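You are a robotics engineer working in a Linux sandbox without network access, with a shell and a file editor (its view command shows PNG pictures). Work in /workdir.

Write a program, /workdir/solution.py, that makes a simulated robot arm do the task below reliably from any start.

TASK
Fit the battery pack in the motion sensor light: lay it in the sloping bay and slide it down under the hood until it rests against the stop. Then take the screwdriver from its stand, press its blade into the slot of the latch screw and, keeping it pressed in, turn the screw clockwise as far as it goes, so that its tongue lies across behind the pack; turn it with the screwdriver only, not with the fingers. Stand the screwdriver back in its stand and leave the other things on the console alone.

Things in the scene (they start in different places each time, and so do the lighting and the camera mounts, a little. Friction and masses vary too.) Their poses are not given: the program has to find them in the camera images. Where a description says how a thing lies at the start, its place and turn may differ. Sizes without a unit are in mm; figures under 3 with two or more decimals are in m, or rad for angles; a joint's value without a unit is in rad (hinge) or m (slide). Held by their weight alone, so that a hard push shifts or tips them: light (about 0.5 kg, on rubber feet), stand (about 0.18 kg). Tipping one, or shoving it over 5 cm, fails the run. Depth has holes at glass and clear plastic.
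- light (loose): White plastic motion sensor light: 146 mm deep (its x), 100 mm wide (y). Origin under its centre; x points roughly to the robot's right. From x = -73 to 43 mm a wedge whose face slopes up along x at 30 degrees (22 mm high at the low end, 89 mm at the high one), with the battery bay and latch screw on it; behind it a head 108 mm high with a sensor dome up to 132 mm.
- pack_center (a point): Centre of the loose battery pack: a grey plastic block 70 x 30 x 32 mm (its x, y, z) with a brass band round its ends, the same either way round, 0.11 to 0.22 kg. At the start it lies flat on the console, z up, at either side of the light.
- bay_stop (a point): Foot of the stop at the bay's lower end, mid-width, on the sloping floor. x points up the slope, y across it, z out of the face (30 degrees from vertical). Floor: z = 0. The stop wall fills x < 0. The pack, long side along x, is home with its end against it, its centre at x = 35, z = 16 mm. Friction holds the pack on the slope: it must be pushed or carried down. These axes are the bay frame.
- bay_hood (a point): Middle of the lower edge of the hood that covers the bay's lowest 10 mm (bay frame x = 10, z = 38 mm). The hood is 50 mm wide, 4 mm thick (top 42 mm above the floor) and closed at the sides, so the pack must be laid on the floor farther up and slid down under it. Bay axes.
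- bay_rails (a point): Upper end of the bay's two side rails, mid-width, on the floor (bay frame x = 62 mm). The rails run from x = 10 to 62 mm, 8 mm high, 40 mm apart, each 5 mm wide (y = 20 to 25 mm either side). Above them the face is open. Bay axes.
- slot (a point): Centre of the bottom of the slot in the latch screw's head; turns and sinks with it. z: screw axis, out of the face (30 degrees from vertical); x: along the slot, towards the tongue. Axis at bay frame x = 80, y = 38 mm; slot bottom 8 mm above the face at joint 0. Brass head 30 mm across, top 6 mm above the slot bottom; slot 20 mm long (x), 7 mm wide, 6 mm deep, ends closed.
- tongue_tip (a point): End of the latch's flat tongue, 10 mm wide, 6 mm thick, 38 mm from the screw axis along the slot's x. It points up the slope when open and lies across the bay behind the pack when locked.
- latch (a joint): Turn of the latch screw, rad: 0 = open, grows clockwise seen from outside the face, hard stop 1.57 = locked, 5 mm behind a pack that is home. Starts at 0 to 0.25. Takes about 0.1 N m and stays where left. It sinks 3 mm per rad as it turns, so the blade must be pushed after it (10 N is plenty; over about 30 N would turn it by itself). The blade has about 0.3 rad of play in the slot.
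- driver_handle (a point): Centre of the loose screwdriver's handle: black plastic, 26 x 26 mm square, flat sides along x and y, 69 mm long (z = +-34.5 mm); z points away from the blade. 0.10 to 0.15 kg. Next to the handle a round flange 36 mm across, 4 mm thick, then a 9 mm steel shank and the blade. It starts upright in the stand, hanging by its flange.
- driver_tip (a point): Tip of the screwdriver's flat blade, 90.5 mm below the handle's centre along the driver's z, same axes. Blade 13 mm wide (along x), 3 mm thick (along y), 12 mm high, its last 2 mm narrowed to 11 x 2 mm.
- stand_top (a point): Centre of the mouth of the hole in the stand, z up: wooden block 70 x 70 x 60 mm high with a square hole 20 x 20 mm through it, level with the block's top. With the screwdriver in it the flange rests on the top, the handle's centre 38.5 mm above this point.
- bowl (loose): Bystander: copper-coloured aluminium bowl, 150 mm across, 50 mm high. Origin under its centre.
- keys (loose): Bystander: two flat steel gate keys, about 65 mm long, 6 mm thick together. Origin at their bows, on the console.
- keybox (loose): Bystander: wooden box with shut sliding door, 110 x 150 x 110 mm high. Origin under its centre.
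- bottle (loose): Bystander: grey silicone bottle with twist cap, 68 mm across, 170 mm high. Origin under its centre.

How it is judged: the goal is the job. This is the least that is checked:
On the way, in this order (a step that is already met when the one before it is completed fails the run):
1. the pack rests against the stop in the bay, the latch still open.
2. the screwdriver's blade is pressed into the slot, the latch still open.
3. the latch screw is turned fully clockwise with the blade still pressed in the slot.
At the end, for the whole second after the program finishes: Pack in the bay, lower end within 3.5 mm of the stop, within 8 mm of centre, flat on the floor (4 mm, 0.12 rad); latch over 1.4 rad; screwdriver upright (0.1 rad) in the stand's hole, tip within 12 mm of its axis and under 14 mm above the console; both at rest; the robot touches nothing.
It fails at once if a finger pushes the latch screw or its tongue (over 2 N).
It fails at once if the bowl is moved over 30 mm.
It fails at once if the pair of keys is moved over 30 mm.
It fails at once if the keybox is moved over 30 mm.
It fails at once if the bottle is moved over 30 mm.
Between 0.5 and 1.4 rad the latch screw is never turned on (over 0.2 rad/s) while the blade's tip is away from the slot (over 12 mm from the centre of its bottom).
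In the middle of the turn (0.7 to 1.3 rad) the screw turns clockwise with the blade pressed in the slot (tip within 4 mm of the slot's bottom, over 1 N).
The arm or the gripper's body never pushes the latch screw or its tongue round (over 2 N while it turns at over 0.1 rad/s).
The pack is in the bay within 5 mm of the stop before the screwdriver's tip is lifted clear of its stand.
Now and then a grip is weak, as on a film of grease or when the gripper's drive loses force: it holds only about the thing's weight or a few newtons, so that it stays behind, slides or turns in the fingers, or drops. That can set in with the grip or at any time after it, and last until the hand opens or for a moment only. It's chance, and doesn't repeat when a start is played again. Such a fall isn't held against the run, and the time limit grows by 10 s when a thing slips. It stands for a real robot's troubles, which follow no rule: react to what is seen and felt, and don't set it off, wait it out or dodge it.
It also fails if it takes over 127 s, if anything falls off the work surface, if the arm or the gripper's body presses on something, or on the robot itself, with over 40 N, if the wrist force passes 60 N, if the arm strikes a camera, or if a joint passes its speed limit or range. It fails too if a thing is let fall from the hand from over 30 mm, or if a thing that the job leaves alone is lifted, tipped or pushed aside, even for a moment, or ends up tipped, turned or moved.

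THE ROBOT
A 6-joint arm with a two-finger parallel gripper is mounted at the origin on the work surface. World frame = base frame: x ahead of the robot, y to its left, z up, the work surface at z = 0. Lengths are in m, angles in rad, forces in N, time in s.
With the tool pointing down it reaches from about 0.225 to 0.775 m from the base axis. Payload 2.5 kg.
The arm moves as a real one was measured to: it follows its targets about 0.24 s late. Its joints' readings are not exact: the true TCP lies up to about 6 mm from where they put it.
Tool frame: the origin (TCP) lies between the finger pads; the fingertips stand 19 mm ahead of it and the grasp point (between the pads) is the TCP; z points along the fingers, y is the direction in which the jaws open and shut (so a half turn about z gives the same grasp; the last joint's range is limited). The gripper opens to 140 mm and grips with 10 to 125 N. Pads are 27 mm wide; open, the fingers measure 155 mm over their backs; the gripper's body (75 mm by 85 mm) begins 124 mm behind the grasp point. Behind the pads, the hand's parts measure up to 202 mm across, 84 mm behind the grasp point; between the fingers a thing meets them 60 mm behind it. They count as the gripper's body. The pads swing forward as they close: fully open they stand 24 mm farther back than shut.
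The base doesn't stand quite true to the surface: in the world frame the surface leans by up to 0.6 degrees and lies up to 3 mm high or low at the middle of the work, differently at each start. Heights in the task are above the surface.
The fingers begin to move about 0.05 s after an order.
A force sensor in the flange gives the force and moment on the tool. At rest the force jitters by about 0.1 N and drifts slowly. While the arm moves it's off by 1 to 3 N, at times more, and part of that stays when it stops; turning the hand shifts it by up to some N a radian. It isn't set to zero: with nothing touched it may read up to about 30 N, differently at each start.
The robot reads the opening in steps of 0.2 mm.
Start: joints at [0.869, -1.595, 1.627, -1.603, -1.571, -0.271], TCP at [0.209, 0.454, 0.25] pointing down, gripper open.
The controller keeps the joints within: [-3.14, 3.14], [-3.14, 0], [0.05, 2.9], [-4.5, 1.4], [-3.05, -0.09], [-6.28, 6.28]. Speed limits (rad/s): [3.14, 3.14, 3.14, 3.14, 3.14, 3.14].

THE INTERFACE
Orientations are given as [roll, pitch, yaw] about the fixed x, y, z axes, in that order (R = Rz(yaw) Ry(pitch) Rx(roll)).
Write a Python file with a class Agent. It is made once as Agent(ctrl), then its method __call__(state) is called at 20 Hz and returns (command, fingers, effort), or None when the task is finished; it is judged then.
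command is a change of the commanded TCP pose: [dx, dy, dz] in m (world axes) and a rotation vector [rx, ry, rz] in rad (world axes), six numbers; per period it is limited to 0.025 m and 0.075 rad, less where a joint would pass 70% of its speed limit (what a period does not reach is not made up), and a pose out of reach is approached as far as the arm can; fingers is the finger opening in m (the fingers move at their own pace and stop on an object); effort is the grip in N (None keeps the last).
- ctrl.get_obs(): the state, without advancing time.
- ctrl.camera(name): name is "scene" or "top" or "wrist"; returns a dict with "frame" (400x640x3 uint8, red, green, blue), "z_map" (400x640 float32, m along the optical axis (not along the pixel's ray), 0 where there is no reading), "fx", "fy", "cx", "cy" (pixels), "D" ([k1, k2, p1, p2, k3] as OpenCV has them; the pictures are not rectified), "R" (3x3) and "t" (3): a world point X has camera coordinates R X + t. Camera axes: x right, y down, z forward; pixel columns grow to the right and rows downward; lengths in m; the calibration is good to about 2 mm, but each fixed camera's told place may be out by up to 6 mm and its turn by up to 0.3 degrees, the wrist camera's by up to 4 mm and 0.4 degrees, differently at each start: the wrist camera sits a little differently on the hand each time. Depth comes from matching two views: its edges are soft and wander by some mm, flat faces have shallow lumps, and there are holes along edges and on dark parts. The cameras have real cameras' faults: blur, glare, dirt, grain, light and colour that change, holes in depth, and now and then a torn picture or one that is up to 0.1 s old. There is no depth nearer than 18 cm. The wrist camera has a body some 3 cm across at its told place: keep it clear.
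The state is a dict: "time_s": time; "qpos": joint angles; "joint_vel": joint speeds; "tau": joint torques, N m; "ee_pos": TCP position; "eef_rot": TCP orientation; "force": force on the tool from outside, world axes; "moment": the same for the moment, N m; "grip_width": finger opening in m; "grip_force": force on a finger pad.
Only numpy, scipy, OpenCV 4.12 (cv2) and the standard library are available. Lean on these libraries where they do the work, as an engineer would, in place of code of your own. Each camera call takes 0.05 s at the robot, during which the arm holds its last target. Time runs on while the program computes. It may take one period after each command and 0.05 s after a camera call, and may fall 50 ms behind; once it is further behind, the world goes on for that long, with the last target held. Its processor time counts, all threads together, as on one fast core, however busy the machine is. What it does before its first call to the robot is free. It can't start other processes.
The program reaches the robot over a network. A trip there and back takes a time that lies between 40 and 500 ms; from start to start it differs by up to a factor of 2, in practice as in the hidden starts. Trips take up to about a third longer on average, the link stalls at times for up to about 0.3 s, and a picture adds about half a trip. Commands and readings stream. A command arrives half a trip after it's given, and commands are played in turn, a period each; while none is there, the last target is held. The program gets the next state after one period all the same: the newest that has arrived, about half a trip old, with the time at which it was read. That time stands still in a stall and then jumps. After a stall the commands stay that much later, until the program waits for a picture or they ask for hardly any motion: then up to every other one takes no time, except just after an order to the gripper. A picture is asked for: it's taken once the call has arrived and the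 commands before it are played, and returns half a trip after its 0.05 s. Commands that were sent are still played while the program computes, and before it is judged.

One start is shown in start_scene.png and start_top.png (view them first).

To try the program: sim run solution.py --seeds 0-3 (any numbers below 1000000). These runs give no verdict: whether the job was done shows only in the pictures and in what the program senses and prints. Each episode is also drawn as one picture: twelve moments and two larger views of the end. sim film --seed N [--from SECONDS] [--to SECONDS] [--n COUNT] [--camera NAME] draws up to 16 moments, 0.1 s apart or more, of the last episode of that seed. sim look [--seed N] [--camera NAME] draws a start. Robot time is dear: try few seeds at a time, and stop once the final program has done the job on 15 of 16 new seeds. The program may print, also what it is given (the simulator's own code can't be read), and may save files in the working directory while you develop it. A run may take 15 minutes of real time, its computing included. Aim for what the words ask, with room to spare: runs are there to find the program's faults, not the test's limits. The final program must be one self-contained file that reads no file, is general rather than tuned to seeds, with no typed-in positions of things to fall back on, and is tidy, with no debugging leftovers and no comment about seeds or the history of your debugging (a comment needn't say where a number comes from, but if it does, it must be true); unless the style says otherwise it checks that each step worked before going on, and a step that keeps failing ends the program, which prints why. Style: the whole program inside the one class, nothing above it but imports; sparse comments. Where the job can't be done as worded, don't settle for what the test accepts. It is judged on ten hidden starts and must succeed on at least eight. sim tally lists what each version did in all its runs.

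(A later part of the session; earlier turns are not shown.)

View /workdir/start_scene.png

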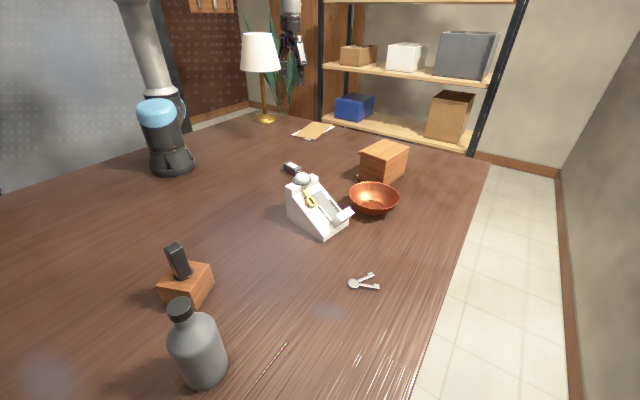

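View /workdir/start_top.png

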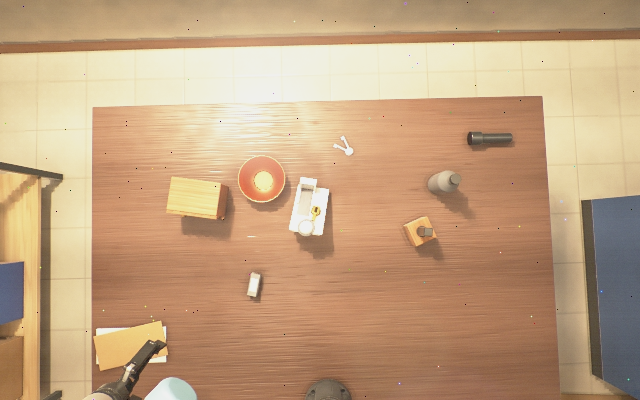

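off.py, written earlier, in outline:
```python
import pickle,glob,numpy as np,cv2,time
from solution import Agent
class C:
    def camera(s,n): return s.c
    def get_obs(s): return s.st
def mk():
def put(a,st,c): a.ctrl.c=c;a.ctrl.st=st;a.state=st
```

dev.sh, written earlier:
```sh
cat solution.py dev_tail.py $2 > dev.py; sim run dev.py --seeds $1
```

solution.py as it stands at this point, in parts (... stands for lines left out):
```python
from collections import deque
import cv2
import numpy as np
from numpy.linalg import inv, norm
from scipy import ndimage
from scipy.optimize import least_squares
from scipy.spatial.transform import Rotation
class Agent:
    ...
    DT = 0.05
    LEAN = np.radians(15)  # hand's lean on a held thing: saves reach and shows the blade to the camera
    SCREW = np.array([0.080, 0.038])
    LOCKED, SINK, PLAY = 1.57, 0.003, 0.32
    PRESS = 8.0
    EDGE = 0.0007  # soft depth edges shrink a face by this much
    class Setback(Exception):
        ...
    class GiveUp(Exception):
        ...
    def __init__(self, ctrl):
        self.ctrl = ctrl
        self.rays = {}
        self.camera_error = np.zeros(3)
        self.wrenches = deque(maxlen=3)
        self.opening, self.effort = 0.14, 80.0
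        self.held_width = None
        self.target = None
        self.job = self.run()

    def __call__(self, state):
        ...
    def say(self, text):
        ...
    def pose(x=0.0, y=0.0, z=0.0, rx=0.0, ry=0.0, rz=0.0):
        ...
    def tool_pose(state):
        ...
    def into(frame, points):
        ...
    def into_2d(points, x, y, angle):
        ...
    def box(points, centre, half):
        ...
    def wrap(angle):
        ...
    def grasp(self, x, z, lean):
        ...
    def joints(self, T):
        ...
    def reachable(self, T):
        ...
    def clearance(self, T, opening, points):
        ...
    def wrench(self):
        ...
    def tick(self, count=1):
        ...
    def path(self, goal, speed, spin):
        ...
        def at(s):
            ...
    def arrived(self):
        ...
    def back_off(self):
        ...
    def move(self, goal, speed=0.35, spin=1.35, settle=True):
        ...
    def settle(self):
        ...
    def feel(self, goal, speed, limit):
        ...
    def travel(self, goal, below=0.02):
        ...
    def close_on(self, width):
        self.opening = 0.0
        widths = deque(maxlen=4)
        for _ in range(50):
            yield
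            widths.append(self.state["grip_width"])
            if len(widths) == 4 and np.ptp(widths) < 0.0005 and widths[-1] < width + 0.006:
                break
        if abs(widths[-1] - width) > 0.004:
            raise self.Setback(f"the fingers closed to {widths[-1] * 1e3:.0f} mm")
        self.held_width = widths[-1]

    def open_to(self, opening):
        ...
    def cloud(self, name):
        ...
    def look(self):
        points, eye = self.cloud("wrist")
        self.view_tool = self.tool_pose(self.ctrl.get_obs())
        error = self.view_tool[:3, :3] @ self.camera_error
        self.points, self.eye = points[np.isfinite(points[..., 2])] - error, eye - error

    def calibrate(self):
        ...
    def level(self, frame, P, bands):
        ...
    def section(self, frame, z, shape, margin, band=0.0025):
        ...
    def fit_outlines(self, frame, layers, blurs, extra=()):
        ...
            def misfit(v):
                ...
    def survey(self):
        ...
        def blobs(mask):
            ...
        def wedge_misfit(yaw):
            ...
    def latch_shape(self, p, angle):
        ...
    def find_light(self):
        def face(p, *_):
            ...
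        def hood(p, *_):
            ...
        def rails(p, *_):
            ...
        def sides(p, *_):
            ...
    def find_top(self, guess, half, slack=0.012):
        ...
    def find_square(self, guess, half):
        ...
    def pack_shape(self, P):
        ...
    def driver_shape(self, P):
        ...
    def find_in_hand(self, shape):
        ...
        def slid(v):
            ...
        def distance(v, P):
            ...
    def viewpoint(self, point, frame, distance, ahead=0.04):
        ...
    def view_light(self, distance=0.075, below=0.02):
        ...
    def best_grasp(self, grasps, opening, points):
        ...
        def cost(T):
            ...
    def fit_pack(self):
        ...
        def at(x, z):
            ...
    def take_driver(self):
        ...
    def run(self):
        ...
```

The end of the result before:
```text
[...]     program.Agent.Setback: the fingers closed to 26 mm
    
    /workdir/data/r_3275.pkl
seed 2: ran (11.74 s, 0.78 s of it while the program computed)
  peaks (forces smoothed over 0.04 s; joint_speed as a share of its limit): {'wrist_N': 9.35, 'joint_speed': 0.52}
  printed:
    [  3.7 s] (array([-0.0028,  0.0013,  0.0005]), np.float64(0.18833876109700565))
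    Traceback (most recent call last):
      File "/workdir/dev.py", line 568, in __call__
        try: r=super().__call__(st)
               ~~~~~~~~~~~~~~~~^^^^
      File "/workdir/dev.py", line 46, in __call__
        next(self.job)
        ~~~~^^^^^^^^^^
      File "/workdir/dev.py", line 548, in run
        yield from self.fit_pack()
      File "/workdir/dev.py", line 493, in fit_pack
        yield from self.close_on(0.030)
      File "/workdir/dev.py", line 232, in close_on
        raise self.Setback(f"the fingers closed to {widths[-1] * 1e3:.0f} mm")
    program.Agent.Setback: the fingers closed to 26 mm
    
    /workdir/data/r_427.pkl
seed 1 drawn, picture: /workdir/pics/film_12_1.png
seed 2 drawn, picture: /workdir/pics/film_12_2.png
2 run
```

```bash
cd /workdir; cat > lg.py <<'E'
import pickle,sys,numpy as np
from solution import Agent as A
np.set_printoptions(precision=2,suppress=True,linewidth=200)
pics,log,notes=pickle.load(open('data/r_%s.pkl'%sys.argv[1],'rb'))
t0,t1=map(float,sys.argv[2:4]);k=int(sys.argv[4]) if len(sys.argv)>4 else 1
ref=None
for st,T,w in log[::k]:
    if t0<=st['time_s']<=t1:
        M=A.tool_pose(st);f=st['force']@M[:3,:3];m=st['moment']@M[:3,:3]
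        if ref is None: ref=M;f0=f;m0=m
        print('%.2f'%st['time_s'],A.into(ref,T[:3,3])*1e3,A.into(ref,M[:3,3])*1e3,'F',f-f0,'M',m-m0,'w %.1f %.1f g %.1f'%(w*1e3,st['grip_width']*1e3,st['grip_force']),'q6 %.2f'%st['qpos'][5])
E
python3 lg.py 427 9.5 13
```

View /workdir/pics/film_12_2.png

```text
9.51 [ 0.2  -0.02  0.79] [0. 0. 0.] F [0. 0. 0.] M [0. 0. 0.] w 50.0 50.1 g 0.0 q6 -3.99
9.57 [ 0.2  -0.02  0.79] [ 0.08 -0.01  0.3 ] F [ 0.19  0.34 -0.28] M [-0.   -0.01 -0.01] w 0.0 50.1 g 0.0 q6 -3.99
9.62 [ 0.2  -0.02  0.79] [ 0.11 -0.01  0.46] F [ 0.32  0.49 -0.11] M [-0.01 -0.01 -0.01] w 0.0 50.1 g 0.0 q6 -3.99
9.62 [ 0.2  -0.02  0.79] [ 0.11 -0.01  0.46] F [ 0.32  0.49 -0.11] M [-0.01 -0.01 -0.01] w 0.0 50.1 g 0.0 q6 -3.99
9.62 [ 0.2  -0.02  0.79] [ 0.11 -0.01  0.46] F [ 0.32  0.49 -0.11] M [-0.01 -0.01 -0.01] w 0.0 50.1 g 0.0 q6 -3.99
9.76 [ 0.2  -0.02  0.79] [ 0.17 -0.02  0.69] F [ 0.19  0.42 -0.5 ] M [-0.01 -0.01 -0.01] w 0.0 50.1 g 0.0 q6 -3.99
9.79 [ 0.2  -0.02  0.79] [ 0.18 -0.02  0.71] F [-0.13  0.59 -0.6 ] M [-0.   -0.   -0.01] w 0.0 50.1 g 0.0 q6 -3.99
9.88 [ 0.2  -0.02  0.79] [ 0.19 -0.02  0.76] F [0.22 0.26 0.06] M [ 0.01 -0.   -0.  ] w 0.0 50.1 g 0.0 q6 -3.99
9.91 [ 0.2  -0.02  0.79] [ 0.19 -0.02  0.77] F [ 0.16  0.31 -0.2 ] M [-0. -0. -0.] w 0.0 47.6 g 0.0 q6 -3.99
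9.97 [ 0.2  -0.02  0.79] [ 0.19 -0.02  0.78] F [ 0.2   0.46 -0.11] M [ 0.02 -0.   -0.01] w 0.0 33.9 g 0.0 q6 -3.99
10.01 [ 0.2  -0.02  0.79] [-0.13 -0.22  0.47] F [ -0.25   2.37 -10.59] M [-0.48  0.02 -0.01] w 0.0 25.8 g 79.6 q6 -3.99
10.05 [ 0.2  -0.02  0.79] [-0.2  -0.29  0.39] F [-0.86  0.7  -4.94] M [ 0.06 -0.24 -0.01] w 0.0 25.8 g 79.2 q6 -3.99
10.09 [ 0.2  -0.02  0.79] [-0.21 -0.29  0.39] F [-0.72  0.87 -4.9 ] M [ 0.03 -0.25 -0.01] w 0.0 25.8 g 79.2 q6 -3.99
10.17 [ 0.2  -0.02  0.79] [-0.21 -0.3   0.39] F [-0.56  1.22 -4.9 ] M [ 0.02 -0.24 -0.01] w 0.0 25.8 g 79.2 q6 -3.99
```

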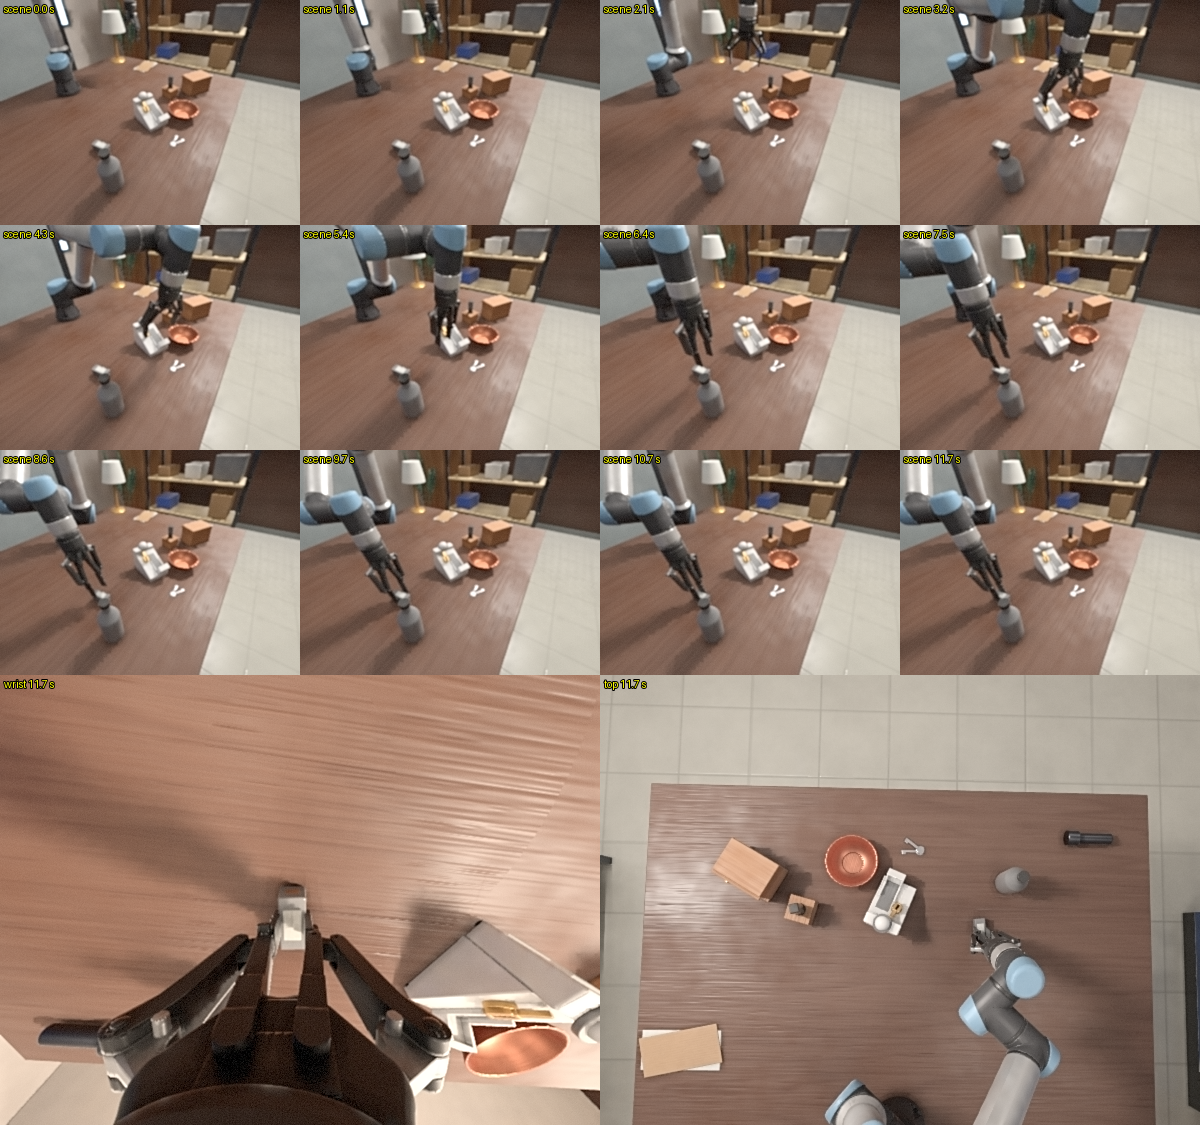

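```bash
cd /workdir; sed -i 's/self.opening, self.effort = 0.14, 80.0/self.opening, self.effort = 0.14, 50.0/; s/if abs(widths\[-1\] - width) > 0.004:/if not -0.007 < widths[-1] - width < 0.004:/' solution.py; sh dev.sh 1-2
```

```text
seed 1: ran (37.84 s, 1.4 s of it while the program computed)
  peaks (forces smoothed over 0.04 s; joint_speed as a share of its limit): {'wrist_N': 13.53, 'joint_speed': 0.54}
  printed:
    [  3.9 s] (array([-0.0017, -0.0021, -0.0007]), np.float64(0.10792679954318168))
    [ 12.0 s] (array([ 0.    ,  0.0005, -0.    ]), np.float64(0.6930108550752238), 5251)
    [ 15.7 s] (array([-0.    , -0.    ,  0.0004]), np.float64(0.7125196232339089), 5096)
    [ 20.3 s] True
    [ 20.3 s] [ 0.0509 -0.      0.0162]
    [ 24.0 s] True
    [ 24.0 s] [ 0.0339 -0.      0.0173]
    [ 26.5 s] [[ 1.     -0.0014  0.0007  0.0355]
     [ 0.0014  1.     -0.0051  0.0002]
     [-0.0007  0.0051  1.      0.0318]
     [ 0.      0.      0.      1.    ]]
    [ 29.7 s] [[ 0.3679 -0.9299 -0.     -0.0009]
     [ 0.9299  0.3679  0.      0.0008]
     [ 0.      0.      1.     -0.0519]
     [ 0.      0.      0.      1.    ]]
    [ 35.9 s] (array([ 0.    , -0.0004, -0.0115]), np.float64(0.9231119199272065), 2198)
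    /workdir/data/r_3275.pkl
seed 2: ran (36.49 s, 1.48 s of it while the program computed)
  peaks (forces smoothed over 0.04 s; joint_speed as a share of its limit): {'wrist_N': 12.0, 'joint_speed': 0.52}
  printed:
    [  3.7 s] (array([-0.0028,  0.0013,  0.0005]), np.float64(0.18894956859196987))
    [ 11.3 s] (array([0.0002, 0.0009, 0.0001]), np.float64(0.694668200997315), 5214)
    [ 14.5 s] (array([-0.    , -0.0001, -0.0004]), np.float64(0.7122660294703306), 5022)
    [ 19.2 s] True
    [ 19.2 s] [0.0509 0.     0.0157]
    [ 22.9 s] True
    [ 22.9 s] [0.0338 0.     0.0173]
    [ 25.2 s] [[ 1.      0.0005  0.0031  0.0351]
     [-0.0005  1.     -0.0048  0.0001]
     [-0.0031  0.0048  1.      0.0316]
     [ 0.      0.      0.      1.    ]]
    [ 28.5 s] [[ 0.8982 -0.4396 -0.      0.    ]
     [ 0.4396  0.8982 -0.      0.0004]
     [-0.     -0.      1.     -0.0522]
     [ 0.      0.      0.      1.    ]]
    [ 34.6 s] (array([-0.    ,  0.0001, -0.0051]), np.float64(0.9426020408163265), 2352)
    /workdir/data/r_427.pkl
seed 1 drawn, picture: /workdir/pics/film_14_1.png
seed 2 drawn, picture: /workdir/pics/film_14_2.png
2 run
```

```bash
cd /workdir; python3 lg.py 427 17.8 23.8; cat > v6.py <<'E'
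from off import *
import sys
rows=[]
for r in sys.argv[1:]:
    pics,log,notes=pickle.load(open('data/r_%s.pkl'%r,'rb'));w=[p for p in pics if p[0]=='wrist']
    row=[]
    for i in(2,-1):
        _,st,c=w[i];n=notes[i];a=mk();put(a,st,c);a.camera_error=n['camera_error'];a.look()
        z=c['z_map'];d=cv2.applyColorMap(np.clip((z-.17)/.17*255,0,255).astype('u1'),cv2.COLORMAP_TURBO);d[z==0]=0
        P=a.into(a.view_tool@n['hold'],a.points)*1e3
        if i==2:P[:,2]+=50
        P=P[(abs(P[:,0])<45)&(abs(P[:,1])<25)&(P[:,2]>-20)&(P[:,2]<115)]
        im=np.zeros((540,560,3),'u1');im[::40]=50;im[:,20::40]=50
        for p in P:
            im[int((115-p[2])*4),int((p[0]+45)*4)]=(255,255,255) if abs(p[1])<11 else (0,0,255)
            im[int((115-p[2])*4),int((p[1]+25)*4)+360]=(0,255,0)
        crop=lambda x:cv2.resize(x[100:280,250:370],None,fx=3,fy=3,interpolation=cv2.INTER_NEAREST)
        rows.append(np.hstack([crop(c['frame'][...,::-1]),crop(d),im]))
cv2.imwrite('a.png',np.vstack(rows))
E
python3 v6.py 3275 427
```

View /workdir/a.png

```text
17.81 [0.96 0.02 3.47] [0. 0. 0.] F [0. 0. 0.] M [0. 0. 0.] w 0.0 27.3 g 51.8 q6 -2.95
17.88 [1.03 0.02 3.76] [ 0.12 -0.01  0.44] F [-0.22 -0.23  0.28] M [0.   0.01 0.01] w 0.0 27.3 g 51.8 q6 -2.95
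17.94 [1.11 0.02 4.05] [ 0.2  -0.    0.77] F [-0.3  -0.35  0.21] M [0.01 0.   0.01] w 0.0 27.3 g 51.8 q6 -2.95
17.97 [1.19 0.02 4.34] [0.24 0.   0.92] F [-0.79 -0.13 -0.  ] M [-0.    0.    0.01] w 0.0 27.3 g 51.8 q6 -2.95
18.03 [1.27 0.02 4.63] [0.35 0.   1.31] F [-0.63 -0.53 -0.49] M [-0.01  0.01  0.01] w 0.0 27.3 g 51.8 q6 -2.95
18.09 [1.34 0.02 4.92] [ 0.44 -0.    1.65] F [-0.62 -0.07 -0.45] M [-0.01  0.    0.01] w 0.0 27.3 g 51.8 q6 -2.95
18.12 [1.42 0.02 5.21] [ 0.48 -0.    1.79] F [-0.56  0.23 -0.38] M [-0.   -0.    0.01] w 0.0 27.3 g 51.8 q6 -2.95
18.18 [1.5  0.02 5.5 ] [ 0.58 -0.    2.17] F [-0.42  0.4  -0.59] M [-0.    0.    0.01] w 0.0 27.3 g 51.8 q6 -2.95
18.23 [1.58 0.02 5.79] [ 0.64 -0.    2.42] F [-0.42  0.29 -1.02] M [-0.01  0.01  0.02] w 0.0 27.3 g 51.8 q6 -2.95
18.28 [1.65 0.02 6.08] [ 0.74 -0.    2.76] F [-0.22  0.77 -0.95] M [-0.01  0.01  0.01] w 0.0 27.3 g 51.8 q6 -2.95
18.32 [1.73 0.02 6.37] [ 0.79 -0.    2.94] F [-0.54  0.79 -0.54] M [ 0.    0.   -0.01] w 0.0 27.3 g 51.8 q6 -2.95
18.38 [1.81 0.02 6.66] [ 0.89 -0.    3.34] F [-0.38  0.48 -0.98] M [-0.   -0.    0.01] w 0.0 27.3 g 51.8 q6 -2.95
18.44 [1.89 0.02 6.95] [ 0.98 -0.01  3.67] F [ 0.2   0.3  -0.92] M [-0.01 -0.   -0.  ] w 0.0 27.3 g 51.8 q6 -2.95
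18.48 [1.96 0.02 7.24] [ 1.04 -0.01  3.92] F [ 0.09  0.38 -0.25] M [-0. -0. -0.] w 0.0 27.3 g 51.8 q6 -2.95
18.54 [2.04 0.02 7.51] [ 1.14 -0.    4.25] F [-0.02  0.06 -0.  ] M [0.   0.   0.01] w 0.0 27.3 g 51.8 q6 -2.95
18.59 [2.09 0.02 7.72] [1.21 0.   4.54] F [0.02 0.44 0.15] M [ 0.01 -0.    0.  ] w 0.0 27.3 g 51.8 q6 -2.95
18.63 [2.13 0.02 7.87] [ 1.28 -0.01  4.78] F [-0.22  0.39  0.39] M [0.01 0.   0.  ] w 0.0 27.3 g 51.8 q6 -2.95
18.69 [2.16 0.02 7.97] [ 1.37 -0.    5.12] F [-0.62 -0.27 -0.56] M [-0.    0.    0.01] w 0.0 27.3 g 51.8 q6 -2.95
18.73 [2.17 0.02 8.01] [ 1.43 -0.    5.36] F [-0.43  0.34  0.2 ] M [0.   0.01 0.01] w 0.0 27.3 g 51.8 q6 -2.95
18.79 [2.17 0.02 8.01] [1.52 0.   5.7 ] F [-0.18  0.5  -0.41] M [0.01 0.01 0.01] w 0.0 27.3 g 51.8 q6 -2.95
18.82 [2.17 0.02 8.01] [ 1.57 -0.    5.89] F [-0.35  0.44  0.04] M [-0.    0.01  0.01] w 0.0 27.3 g 51.8 q6 -2.95
18.89 [2.17 0.02 8.01] [ 1.65 -0.    6.26] F [-0.66  0.62 -2.13] M [ 0.01 -0.08  0.02] w 0.0 27.3 g 52.0 q6 -2.95
18.94 [2.17 0.02 8.01] [1.64 0.   6.35] F [-0.31  0.57 -4.32] M [0.05 0.11 0.  ] w 0.0 27.3 g 52.2 q6 -2.95
18.97 [1.96 0.01 7.35] [1.64 0.   6.37] F [-0.13  0.83 -5.31] M [0.06 0.16 0.01] w 0.0 27.3 g 52.3 q6 -2.95
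18.97 [1.74 0.01 6.7 ] [1.64 0.   6.37] F [-0.13  0.83 -5.31] M [0.06 0.16 0.01] w 0.0 27.3 g 52.3 q6 -2.95
18.97 [1.64 0.   6.37] [1.64 0.   6.37] F [-0.13  0.83 -5.31] M [0.06 0.16 0.01] w 0.0 27.3 g 52.3 q6 -2.95
18.97 [1.64 0.   6.37] [1.64 0.   6.37] F [-0.13  0.83 -5.31] M [0.06 0.16 0.01] w 0.0 27.3 g 52.3 q6 -2.95
19.18 [1.6  0.01 6.18] [1.63 0.02 6.53] F [  0.17   0.3  -11.58] M [ 0.19  0.3  -0.01] w 0.0 27.3 g 52.9 q6 -2.95
19.23 [1.52 0.01 5.83] [1.63 0.01 6.54] F [ -0.09   0.16 -12.6 ] M [ 0.2   0.34 -0.  ] w 0.0 27.3 g 53.0 q6 -2.95
19.27 [1.45 0.01 5.48] [1.64 0.02 6.56] F [  0.17  -0.27 -12.92] M [0.21 0.36 0.  ] w 0.0 27.3 g 53.0 q6 -2.95
19.33 [1.37 0.02 5.13] [1.64 0.02 6.57] F [  0.04   0.15 -13.5 ] M [0.21 0.37 0.  ] w 0.0 27.3 g 53.0 q6 -2.95
19.38 [1.3  0.02 4.78] [1.64 0.02 6.57] F [ -0.     0.26 -13.37] M [0.22 0.36 0.01] w 0.0 27.3 g 53.1 q6 -2.95
19.43 [1.27 0.02 4.63] [1.63 0.01 6.53] F [ -0.18   0.11 -12.15] M [ 0.19  0.3  -0.  ] w 0.0 27.3 g 53.0 q6 -2.95
19.47 [1.27 0.02 4.63] [ 1.64 -0.01  6.51] F [ -0.49   0.51 -10.69] M [ 0.17  0.24 -0.01] w 0.0 27.3 g 52.9 q6 -2.95
19.53 [1.27 0.02 4.63] [ 1.63 -0.05  6.44] F [-0.42  0.35 -7.16] M [ 0.15  0.21 -0.01] w 0.0 27.3 g 52.5 q6 -2.95
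19.57 [1.27 0.02 4.63] [ 1.61 -0.06  6.4 ] F [ 0.19  0.44 -5.31] M [ 0.15  0.15 -0.02] w 0.0 27.3 g 52.4 q6 -2.95
19.62 [1.27 0.02 4.63] [ 1.6  -0.07  6.32] F [ 0.24 -0.2  -3.19] M [ 0.16  0.1  -0.02] w 0.0 27.3 g 52.2 q6 -2.95
19.68 [1.27 0.02 4.63] [ 1.59 -0.07  6.22] F [ 0.17 -0.05 -1.18] M [ 0.11  0.03 -0.01] w 0.0 27.3 g 51.9 q6 -2.95
19.74 [1.27 0.02 4.63] [ 1.59 -0.04  6.1 ] F [0.08 0.23 0.5 ] M [0.01 0.01 0.01] w 0.0 27.3 g 51.8 q6 -2.95
19.78 [1.27 0.02 4.63] [ 1.56 -0.02  5.94] F [-0.06  0.25  0.24] M [0.01 0.01 0.01] w 0.0 27.3 g 51.8 q6 -2.95
19.82 [1.27 0.02 4.63] [ 1.5  -0.02  5.72] F [-0.24  0.43  0.25] M [0.01 0.   0.01] w 0.0 27.3 g 51.8 q6 -2.95
19.89 [1.19 0.02 4.65] [ 1.41 -0.    5.38] F [-0.07  0.08  0.97] M [0.02 0.01 0.  ] w 0.0 27.3 g 51.8 q6 -2.95
19.93 [1.03 0.02 4.69] [ 1.38 -0.01  5.23] F [-0.59  0.15  0.74] M [0.02 0.01 0.01] w 0.0 27.3 g 51.8 q6 -2.95
19.98 [0.8  0.02 4.75] [ 1.35 -0.01  5.12] F [-0.5   0.37  0.58] M [0.02 0.   0.01] w 0.0 27.3 g 51.8 q6 -2.95
20.03 [0.49 0.02 4.83] [ 1.32 -0.01  5.  ] F [-0.29  0.37  0.59] M [0.03 0.   0.01] w 0.0 27.3 g 51.8 q6 -2.95
20.08 [0.11 0.02 4.94] [ 1.3  -0.01  4.94] F [-0.42  0.39  1.15] M [0.02 0.01 0.01] w 0.0 27.3 g 51.8 q6 -2.95
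20.12 [-0.28  0.02  5.04] [ 1.3  -0.    4.91] F [-0.38  0.31  0.8 ] M [0.02 0.01 0.01] w 0.0 27.3 g 51.8 q6 -2.95
20.19 [-0.67  0.02  5.14] [ 1.3  -0.    4.86] F [-0.36  0.3   1.31] M [0.02 0.01 0.01] w 0.0 27.3 g 51.8 q6 -2.95
20.24 [-1.05  0.02  5.25] [ 1.28 -0.    4.85] F [-0.13  0.09  1.42] M [0.03 0.01 0.01] w 0.0 27.3 g 51.8 q6 -2.95
20.28 [-1.44  0.02  5.35] [1.25 0.   4.84] F [-0.19 -0.05  1.69] M [0.02 0.02 0.01] w 0.0 27.3 g 51.8 q6 -2.95
20.32 [-1.83  0.02  5.45] [ 1.2  -0.    4.84] F [0.02 0.32 0.91] M [0.02 0.01 0.  ] w 0.0 27.3 g 51.8 q6 -2.95
20.39 [-2.21  0.02  5.56] [ 1.03 -0.    4.88] F [-0.08  0.25  1.43] M [0.02 0.01 0.02] w 0.0 27.3 g 51.8 q6 -2.95
20.43 [-2.6   0.02  5.66] [ 0.87 -0.    4.91] F [-0.21 -0.04  0.84] M [0.02 0.02 0.01] w 0.0 27.3 g 51.8 q6 -2.95
20.49 [-2.98  0.02  5.76] [ 0.6  -0.    4.98] F [-0.39  0.4   1.12] M [0.02 0.01 0.01] w 0.0 27.3 g 51.8 q6 -2.95
20.53 [-3.37  0.02  5.87] [0.37 0.   5.04] F [-0.8   0.05  1.23] M [0.02 0.01 0.01] w 0.0 27.3 g 51.8 q6 -2.95
20.58 [-3.76  0.02  5.97] [ 0.06 -0.    5.13] F [-0.47 -0.    1.13] M [0.02 0.01 0.01] w 0.0 27.3 g 51.8 q6 -2.95
20.64 [-4.14  0.02  6.07] [-0.32 -0.    5.24] F [-0.39 -0.01  0.8 ] M [ 0.01  0.01 -0.  ] w 0.0 27.3 g 51.8 q6 -2.95
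20.68 [-4.53  0.02  6.18] [-0.54 -0.01  5.29] F [-0.12  0.33  0.83] M [0.02 0.01 0.01] w 0.0 27.3 g 51.8 q6 -2.95
20.72 [-4.92  0.02  6.28] [-0.8  -0.01  5.36] F [-0.39  0.17  0.78] M [0.02 0.   0.01] w 0.0 27.3 g 51.8 q6 -2.95
20.79 [-5.3   0.02  6.38] [-1.31 -0.    5.49] F [0.06 0.36 0.89] M [0.01 0.01 0.01] w 0.0 27.3 g 51.8 q6 -2.95
20.82 [-5.69  0.02  6.49] [-1.48 -0.    5.54] F [ 0.21 -0.07  0.52] M [0.   0.01 0.01] w 0.0 27.3 g 51.8 q6 -2.95
20.89 [-6.08  0.02  6.59] [-2.02 -0.01  5.69] F [ 0.   -0.27  0.56] M [0.   0.01 0.  ] w 0.0 27.3 g 51.8 q6 -2.95
20.93 [-6.46  0.02  6.69] [-2.33  0.    5.77] F [0.06 0.5  0.42] M [ 0.01  0.   -0.  ] w 0.0 27.3 g 51.8 q6 -2.95
20.98 [-6.85  0.02  6.8 ] [-2.71  0.    5.87] F [-0.27  0.09  0.66] M [0.01 0.01 0.  ] w 0.0 27.3 g 51.8 q6 -2.96
21.03 [-7.24  0.02  6.9 ] [-3.08 -0.01  5.97] F [-0.05  1.02  0.74] M [0.01 0.01 0.01] w 0.0 27.3 g 51.8 q6 -2.96
21.08 [-7.62  0.02  7.  ] [-3.46 -0.    6.08] F [-0.16  1.16  0.72] M [0.02 0.01 0.01] w 0.0 27.3 g 51.8 q6 -2.96
21.13 [-8.01  0.02  7.11] [-3.85  0.    6.17] F [0.39 0.4  0.49] M [0.02 0.   0.  ] w 0.0 27.3 g 51.8 q6 -2.96
21.18 [-8.39  0.02  7.21] [-4.17 -0.01  6.27] F [0.72 0.31 0.27] M [ 0.01  0.   -0.  ] w 0.0 27.3 g 51.8 q6 -2.96
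21.21 [-8.78  0.02  7.31] [-4.42 -0.    6.33] F [ 0.68 -0.26  0.03] M [ 0. -0.  0.] w 0.0 27.3 g 51.8 q6 -2.96
21.28 [-9.17  0.02  7.42] [-5.   -0.    6.48] F [0.58 0.17 0.76] M [ 0.01 -0.   -0.  ] w 0.0 27.3 g 51.8 q6 -2.96
21.33 [-9.55  0.02  7.52] [-5.39 -0.01  6.59] F [0.54 0.29 0.24] M [ 0.02  0.   -0.  ] w 0.0 27.3 g 51.8 q6 -2.96
21.38 [-9.94  0.02  7.62] [-5.77 -0.    6.69] F [-0.33  0.3   0.79] M [0.01 0.01 0.01] w 0.0 27.3 g 51.8 q6 -2.96
21.43 [-10.33   0.02   7.73] [-6.16 -0.    6.79] F [-0.25  0.35  0.77] M [0.02 0.01 0.01] w 0.0 27.3 g 51.8 q6 -2.96
21.49 [-10.71   0.02   7.83] [-6.61 -0.    6.91] F [-0.25 -0.31  0.26] M [0. 0. 0.] w 0.0 27.3 g 51.8 q6 -2.96
21.54 [-11.1    0.02   7.93] [-7.   -0.    7.02] F [0.03 0.43 0.32] M [ 0.  0. -0.] w 0.0 27.3 g 51.8 q6 -2.96
21.58 [-11.49   0.02   8.04] [-7.32 -0.    7.1 ] F [ 0.26 -0.28  0.55] M [0.   0.   0.01] w 0.0 27.3 g 51.8 q6 -2.96
21.63 [-11.87   0.02   8.14] [-7.71 -0.    7.21] F [-0.1  -0.48 -0.03] M [0.   0.   0.01] w 0.0 27.3 g 51.8 q6 -2.96
21.69 [-12.26   0.02   8.24] [-8.15  0.    7.33] F [ 0.08 -0.08 -0.21] M [-0.    0.    0.01] w 0.0 27.3 g 51.8 q6 -2.96
21.72 [-12.65   0.02   8.35] [-8.35 -0.    7.38] F [ 0.31 -0.57 -0.58] M [0. 0. 0.] w 0.0 27.3 g 51.8 q6 -2.96
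21.79 [-13.03   0.02   8.45] [-8.93 -0.    7.54] F [ 0.14 -0.16  0.06] M [0.01 0.01 0.  ] w 0.0 27.3 g 51.8 q6 -2.96
21.83 [-13.42   0.02   8.55] [-9.25 -0.    7.62] F [-0.85 -0.51  0.55] M [0.   0.01 0.01] w 0.0 27.3 g 51.8 q6 -2.96
21.89 [-13.8    0.02   8.66] [-9.7  -0.01  7.74] F [-0.82 -0.57 -0.25] M [-0.    0.02  0.01] w 0.0 27.3 g 51.8 q6 -2.96
21.94 [-14.19   0.02   8.76] [-10.09  -0.     7.85] F [-0.64 -1.07 -0.09] M [-0.    0.01  0.02] w 0.0 27.3 g 51.8 q6 -2.96
21.99 [-14.58   0.02   8.86] [-10.47   0.     7.95] F [-0.77 -0.77  0.15] M [0.   0.01 0.02] w 0.0 27.3 g 51.8 q6 -2.96
22.03 [-14.96   0.02   8.97] [-10.8   -0.01   8.03] F [-0.52 -0.77  0.26] M [-0.    0.01  0.01] w 0.0 27.3 g 51.8 q6 -2.96
22.08 [-15.35   0.02   9.07] [-11.18  -0.     8.14] F [-0.91 -0.32  0.44] M [0.01 0.01 0.03] w 0.0 27.3 g 51.8 q6 -2.96
22.14 [-15.66   0.02   9.15] [-11.63  -0.     8.26] F [0.16 0.01 0.2 ] M [0. 0. 0.] w 0.0 27.3 g 51.8 q6 -2.96
22.18 [-15.89   0.02   9.21] [-11.96  -0.01   8.35] F [0.63 0.44 0.04] M [ 0.01 -0.   -0.  ] w 0.0 27.3 g 51.8 q6 -2.96
22.22 [-16.05   0.02   9.26] [-12.21   0.     8.41] F [-0.36  0.74 -0.09] M [0.01 0.01 0.01] w 0.0 27.3 g 51.8 q6 -2.96
22.29 [-16.12   0.02   9.28] [-12.79  -0.     8.58] F [ 0.26  0.58 -0.14] M [0.01 0.   0.01] w 0.0 27.3 g 51.8 q6 -2.96
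22.33 [-16.12   0.02   9.28] [-13.12  -0.     8.65] F [-0.16  0.02  0.15] M [0.01 0.   0.01] w 0.0 27.3 g 51.8 q6 -2.96
22.38 [-16.12   0.02   9.28] [-13.5   -0.     8.76] F [-0.79  0.08 -0.48] M [-0.    0.    0.01] w 0.0 27.3 g 51.8 q6 -2.96
22.43 [-16.12   0.02   9.28] [-13.82  -0.01   8.84] F [-0.09 -0.97  0.68] M [0.01 0.   0.01] w 0.0 27.3 g 51.8 q6 -2.96
22.49 [-16.12   0.02   9.28] [-14.33  -0.     8.98] F [ 0.21 -1.17  0.21] M [ 0.01 -0.    0.  ] w 0.0 27.3 g 51.8 q6 -2.96
22.53 [-16.12   0.02   9.28] [-14.64  -0.     9.06] F [-0.23 -1.02  0.75] M [0.   0.   0.01] w 0.0 27.3 g 51.8 q6 -2.96
22.58 [-16.12   0.02   9.28] [-14.98  -0.01   9.16] F [-0.37 -1.3   0.58] M [ 0.   -0.    0.01] w 0.0 27.3 g 51.8 q6 -2.96
22.64 [-16.12   0.02   9.28] [-15.29  -0.01   9.25] F [ 1.64 -1.07 -0.62] M [ 0.02  0.55 -0.01] w 0.0 27.3 g 51.8 q6 -2.96
22.68 [-15.81   0.02   9.29] [-15.33   0.01   9.31] F [ 3.19 -0.87 -1.28] M [ 0.06  0.99 -0.  ] w 0.0 27.3 g 51.9 q6 -2.96
22.73 [-15.49   0.01   9.3 ] [-15.37   0.02   9.34] F [ 4.17 -1.04 -2.04] M [0.1  1.35 0.01] w 0.0 27.3 g 51.9 q6 -2.96
22.78 [-15.33   0.01   9.31] [-15.41   0.03   9.34] F [ 5.41 -1.62 -2.64] M [0.16 1.69 0.  ] w 0.0 27.3 g 52.0 q6 -2.96
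22.84 [-15.33   0.01   9.31] [-15.44   0.04   9.35] F [ 5.49 -1.55 -2.78] M [0.18 1.91 0.  ] w 0.0 27.3 g 52.1 q6 -2.96
22.89 [-15.33   0.01   9.31] [-15.45   0.04   9.34] F [ 5.88 -1.77 -3.2 ] M [0.19 2.04 0.  ] w 42.0 27.3 g 52.1 q6 -2.96
22.91 [-15.33   0.01   9.31] [-15.46   0.04   9.34] F [ 6.37 -1.53 -3.02] M [ 0.19  2.07 -0.  ] w 42.0 27.3 g 52.1 q6 -2.96
22.98 [-15.33   0.01   9.31] [-15.56   0.06   9.34] F [ 5.18 -0.68 -2.62] M [0.13 1.72 0.01] w 42.0 27.3 g 52.1 q6 -2.96
23.01 [-15.33   0.01   9.31] [-15.58   0.06   9.34] F [ 5.34 -0.92 -2.64] M [0.12 1.75 0.01] w 42.0 27.3 g 52.1 q6 -2.96
23.08 [-15.33   0.01   9.31] [-15.55   0.08   9.36] F [ 4.42 -0.69 -2.17] M [0.08 1.52 0.  ] w 42.0 27.3 g 52.1 q6 -2.96
23.13 [-15.33   0.01   9.31] [-15.5    0.08   9.37] F [ 3.95 -0.81 -2.01] M [ 0.02  1.19 -0.01] w 42.0 27.3 g 52.0 q6 -2.96
23.19 [-15.33   0.01   9.31] [-15.45   0.09   9.39] F [ 1.61 -0.92 -0.15] M [-0.    0.47 -0.01] w 42.0 28.2 g 35.7 q6 -2.96
23.23 [-15.33   0.01   9.31] [-15.54   0.06   9.39] F [ 0.64 -0.26 -1.82] M [ 0.    0.15 -0.  ] w 42.0 37.2 g 0.0 q6 -2.96
23.27 [-15.59   0.01   8.35] [-15.55   0.05   9.32] F [ 0.99 -0.59 -1.55] M [-0.01  0.16 -0.01] w 42.0 41.8 g 0.0 q6 -2.96
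23.34 [-16.11   0.01   6.41] [-15.48   0.03   9.31] F [ 0.94 -0.24 -1.8 ] M [-0.    0.16 -0.  ] w 42.0 42.0 g 0.0 q6 -2.96
23.39 [-16.88   0.01   3.51] [-15.43   0.02   9.31] F [ 0.97 -0.12 -1.5 ] M [-0.    0.15 -0.01] w 42.0 42.0 g 0.0 q6 -2.96
23.43 [-17.92   0.01  -0.35] [-15.4    0.02   9.31] F [ 0.84 -0.41 -1.43] M [-0.    0.16 -0.  ] w 42.0 42.0 g 0.0 q6 -2.96
23.48 [-19.21   0.01  -5.18] [-15.38   0.01   9.31] F [ 1.1  -0.6  -1.73] M [-0.01  0.16 -0.  ] w 42.0 42.0 g 0.0 q6 -2.96
23.52 [-20.5    0.01 -10.01] [-15.37   0.01   9.31] F [ 1.11 -0.81 -1.85] M [-0.02  0.16 -0.01] w 42.0 42.0 g 0.0 q6 -2.96
23.59 [-21.79   0.01 -14.84] [-15.35   0.01   9.31] F [ 0.8  -0.22 -2.03] M [-0.01  0.15 -0.01] w 42.0 42.0 g 0.0 q6 -2.96
23.62 [-23.08   0.01 -19.67] [-15.35   0.     9.29] F [ 1.   -0.34 -1.45] M [-0.    0.16 -0.01] w 42.0 42.0 g 0.0 q6 -2.96
23.67 [-24.12   0.01 -23.54] [-15.34  -0.02   9.17] F [ 1.26 -0.54 -1.49] M [ 0.    0.16 -0.01] w 42.0 42.0 g 0.0 q6 -2.96
23.72 [-24.89   0.01 -26.43] [-15.49  -0.04   8.7 ] F [ 1.34 -0.86 -1.74] M [-0.01  0.16 -0.  ] w 42.0 42.0 g 0.0 q6 -2.96
23.77 [-25.41   0.01 -28.37] [-15.74  -0.03   7.74] F [ 1.55 -0.5  -1.66] M [-0.01  0.17 -0.01] w 42.0 42.0 g 0.0 q6 -2.96
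```

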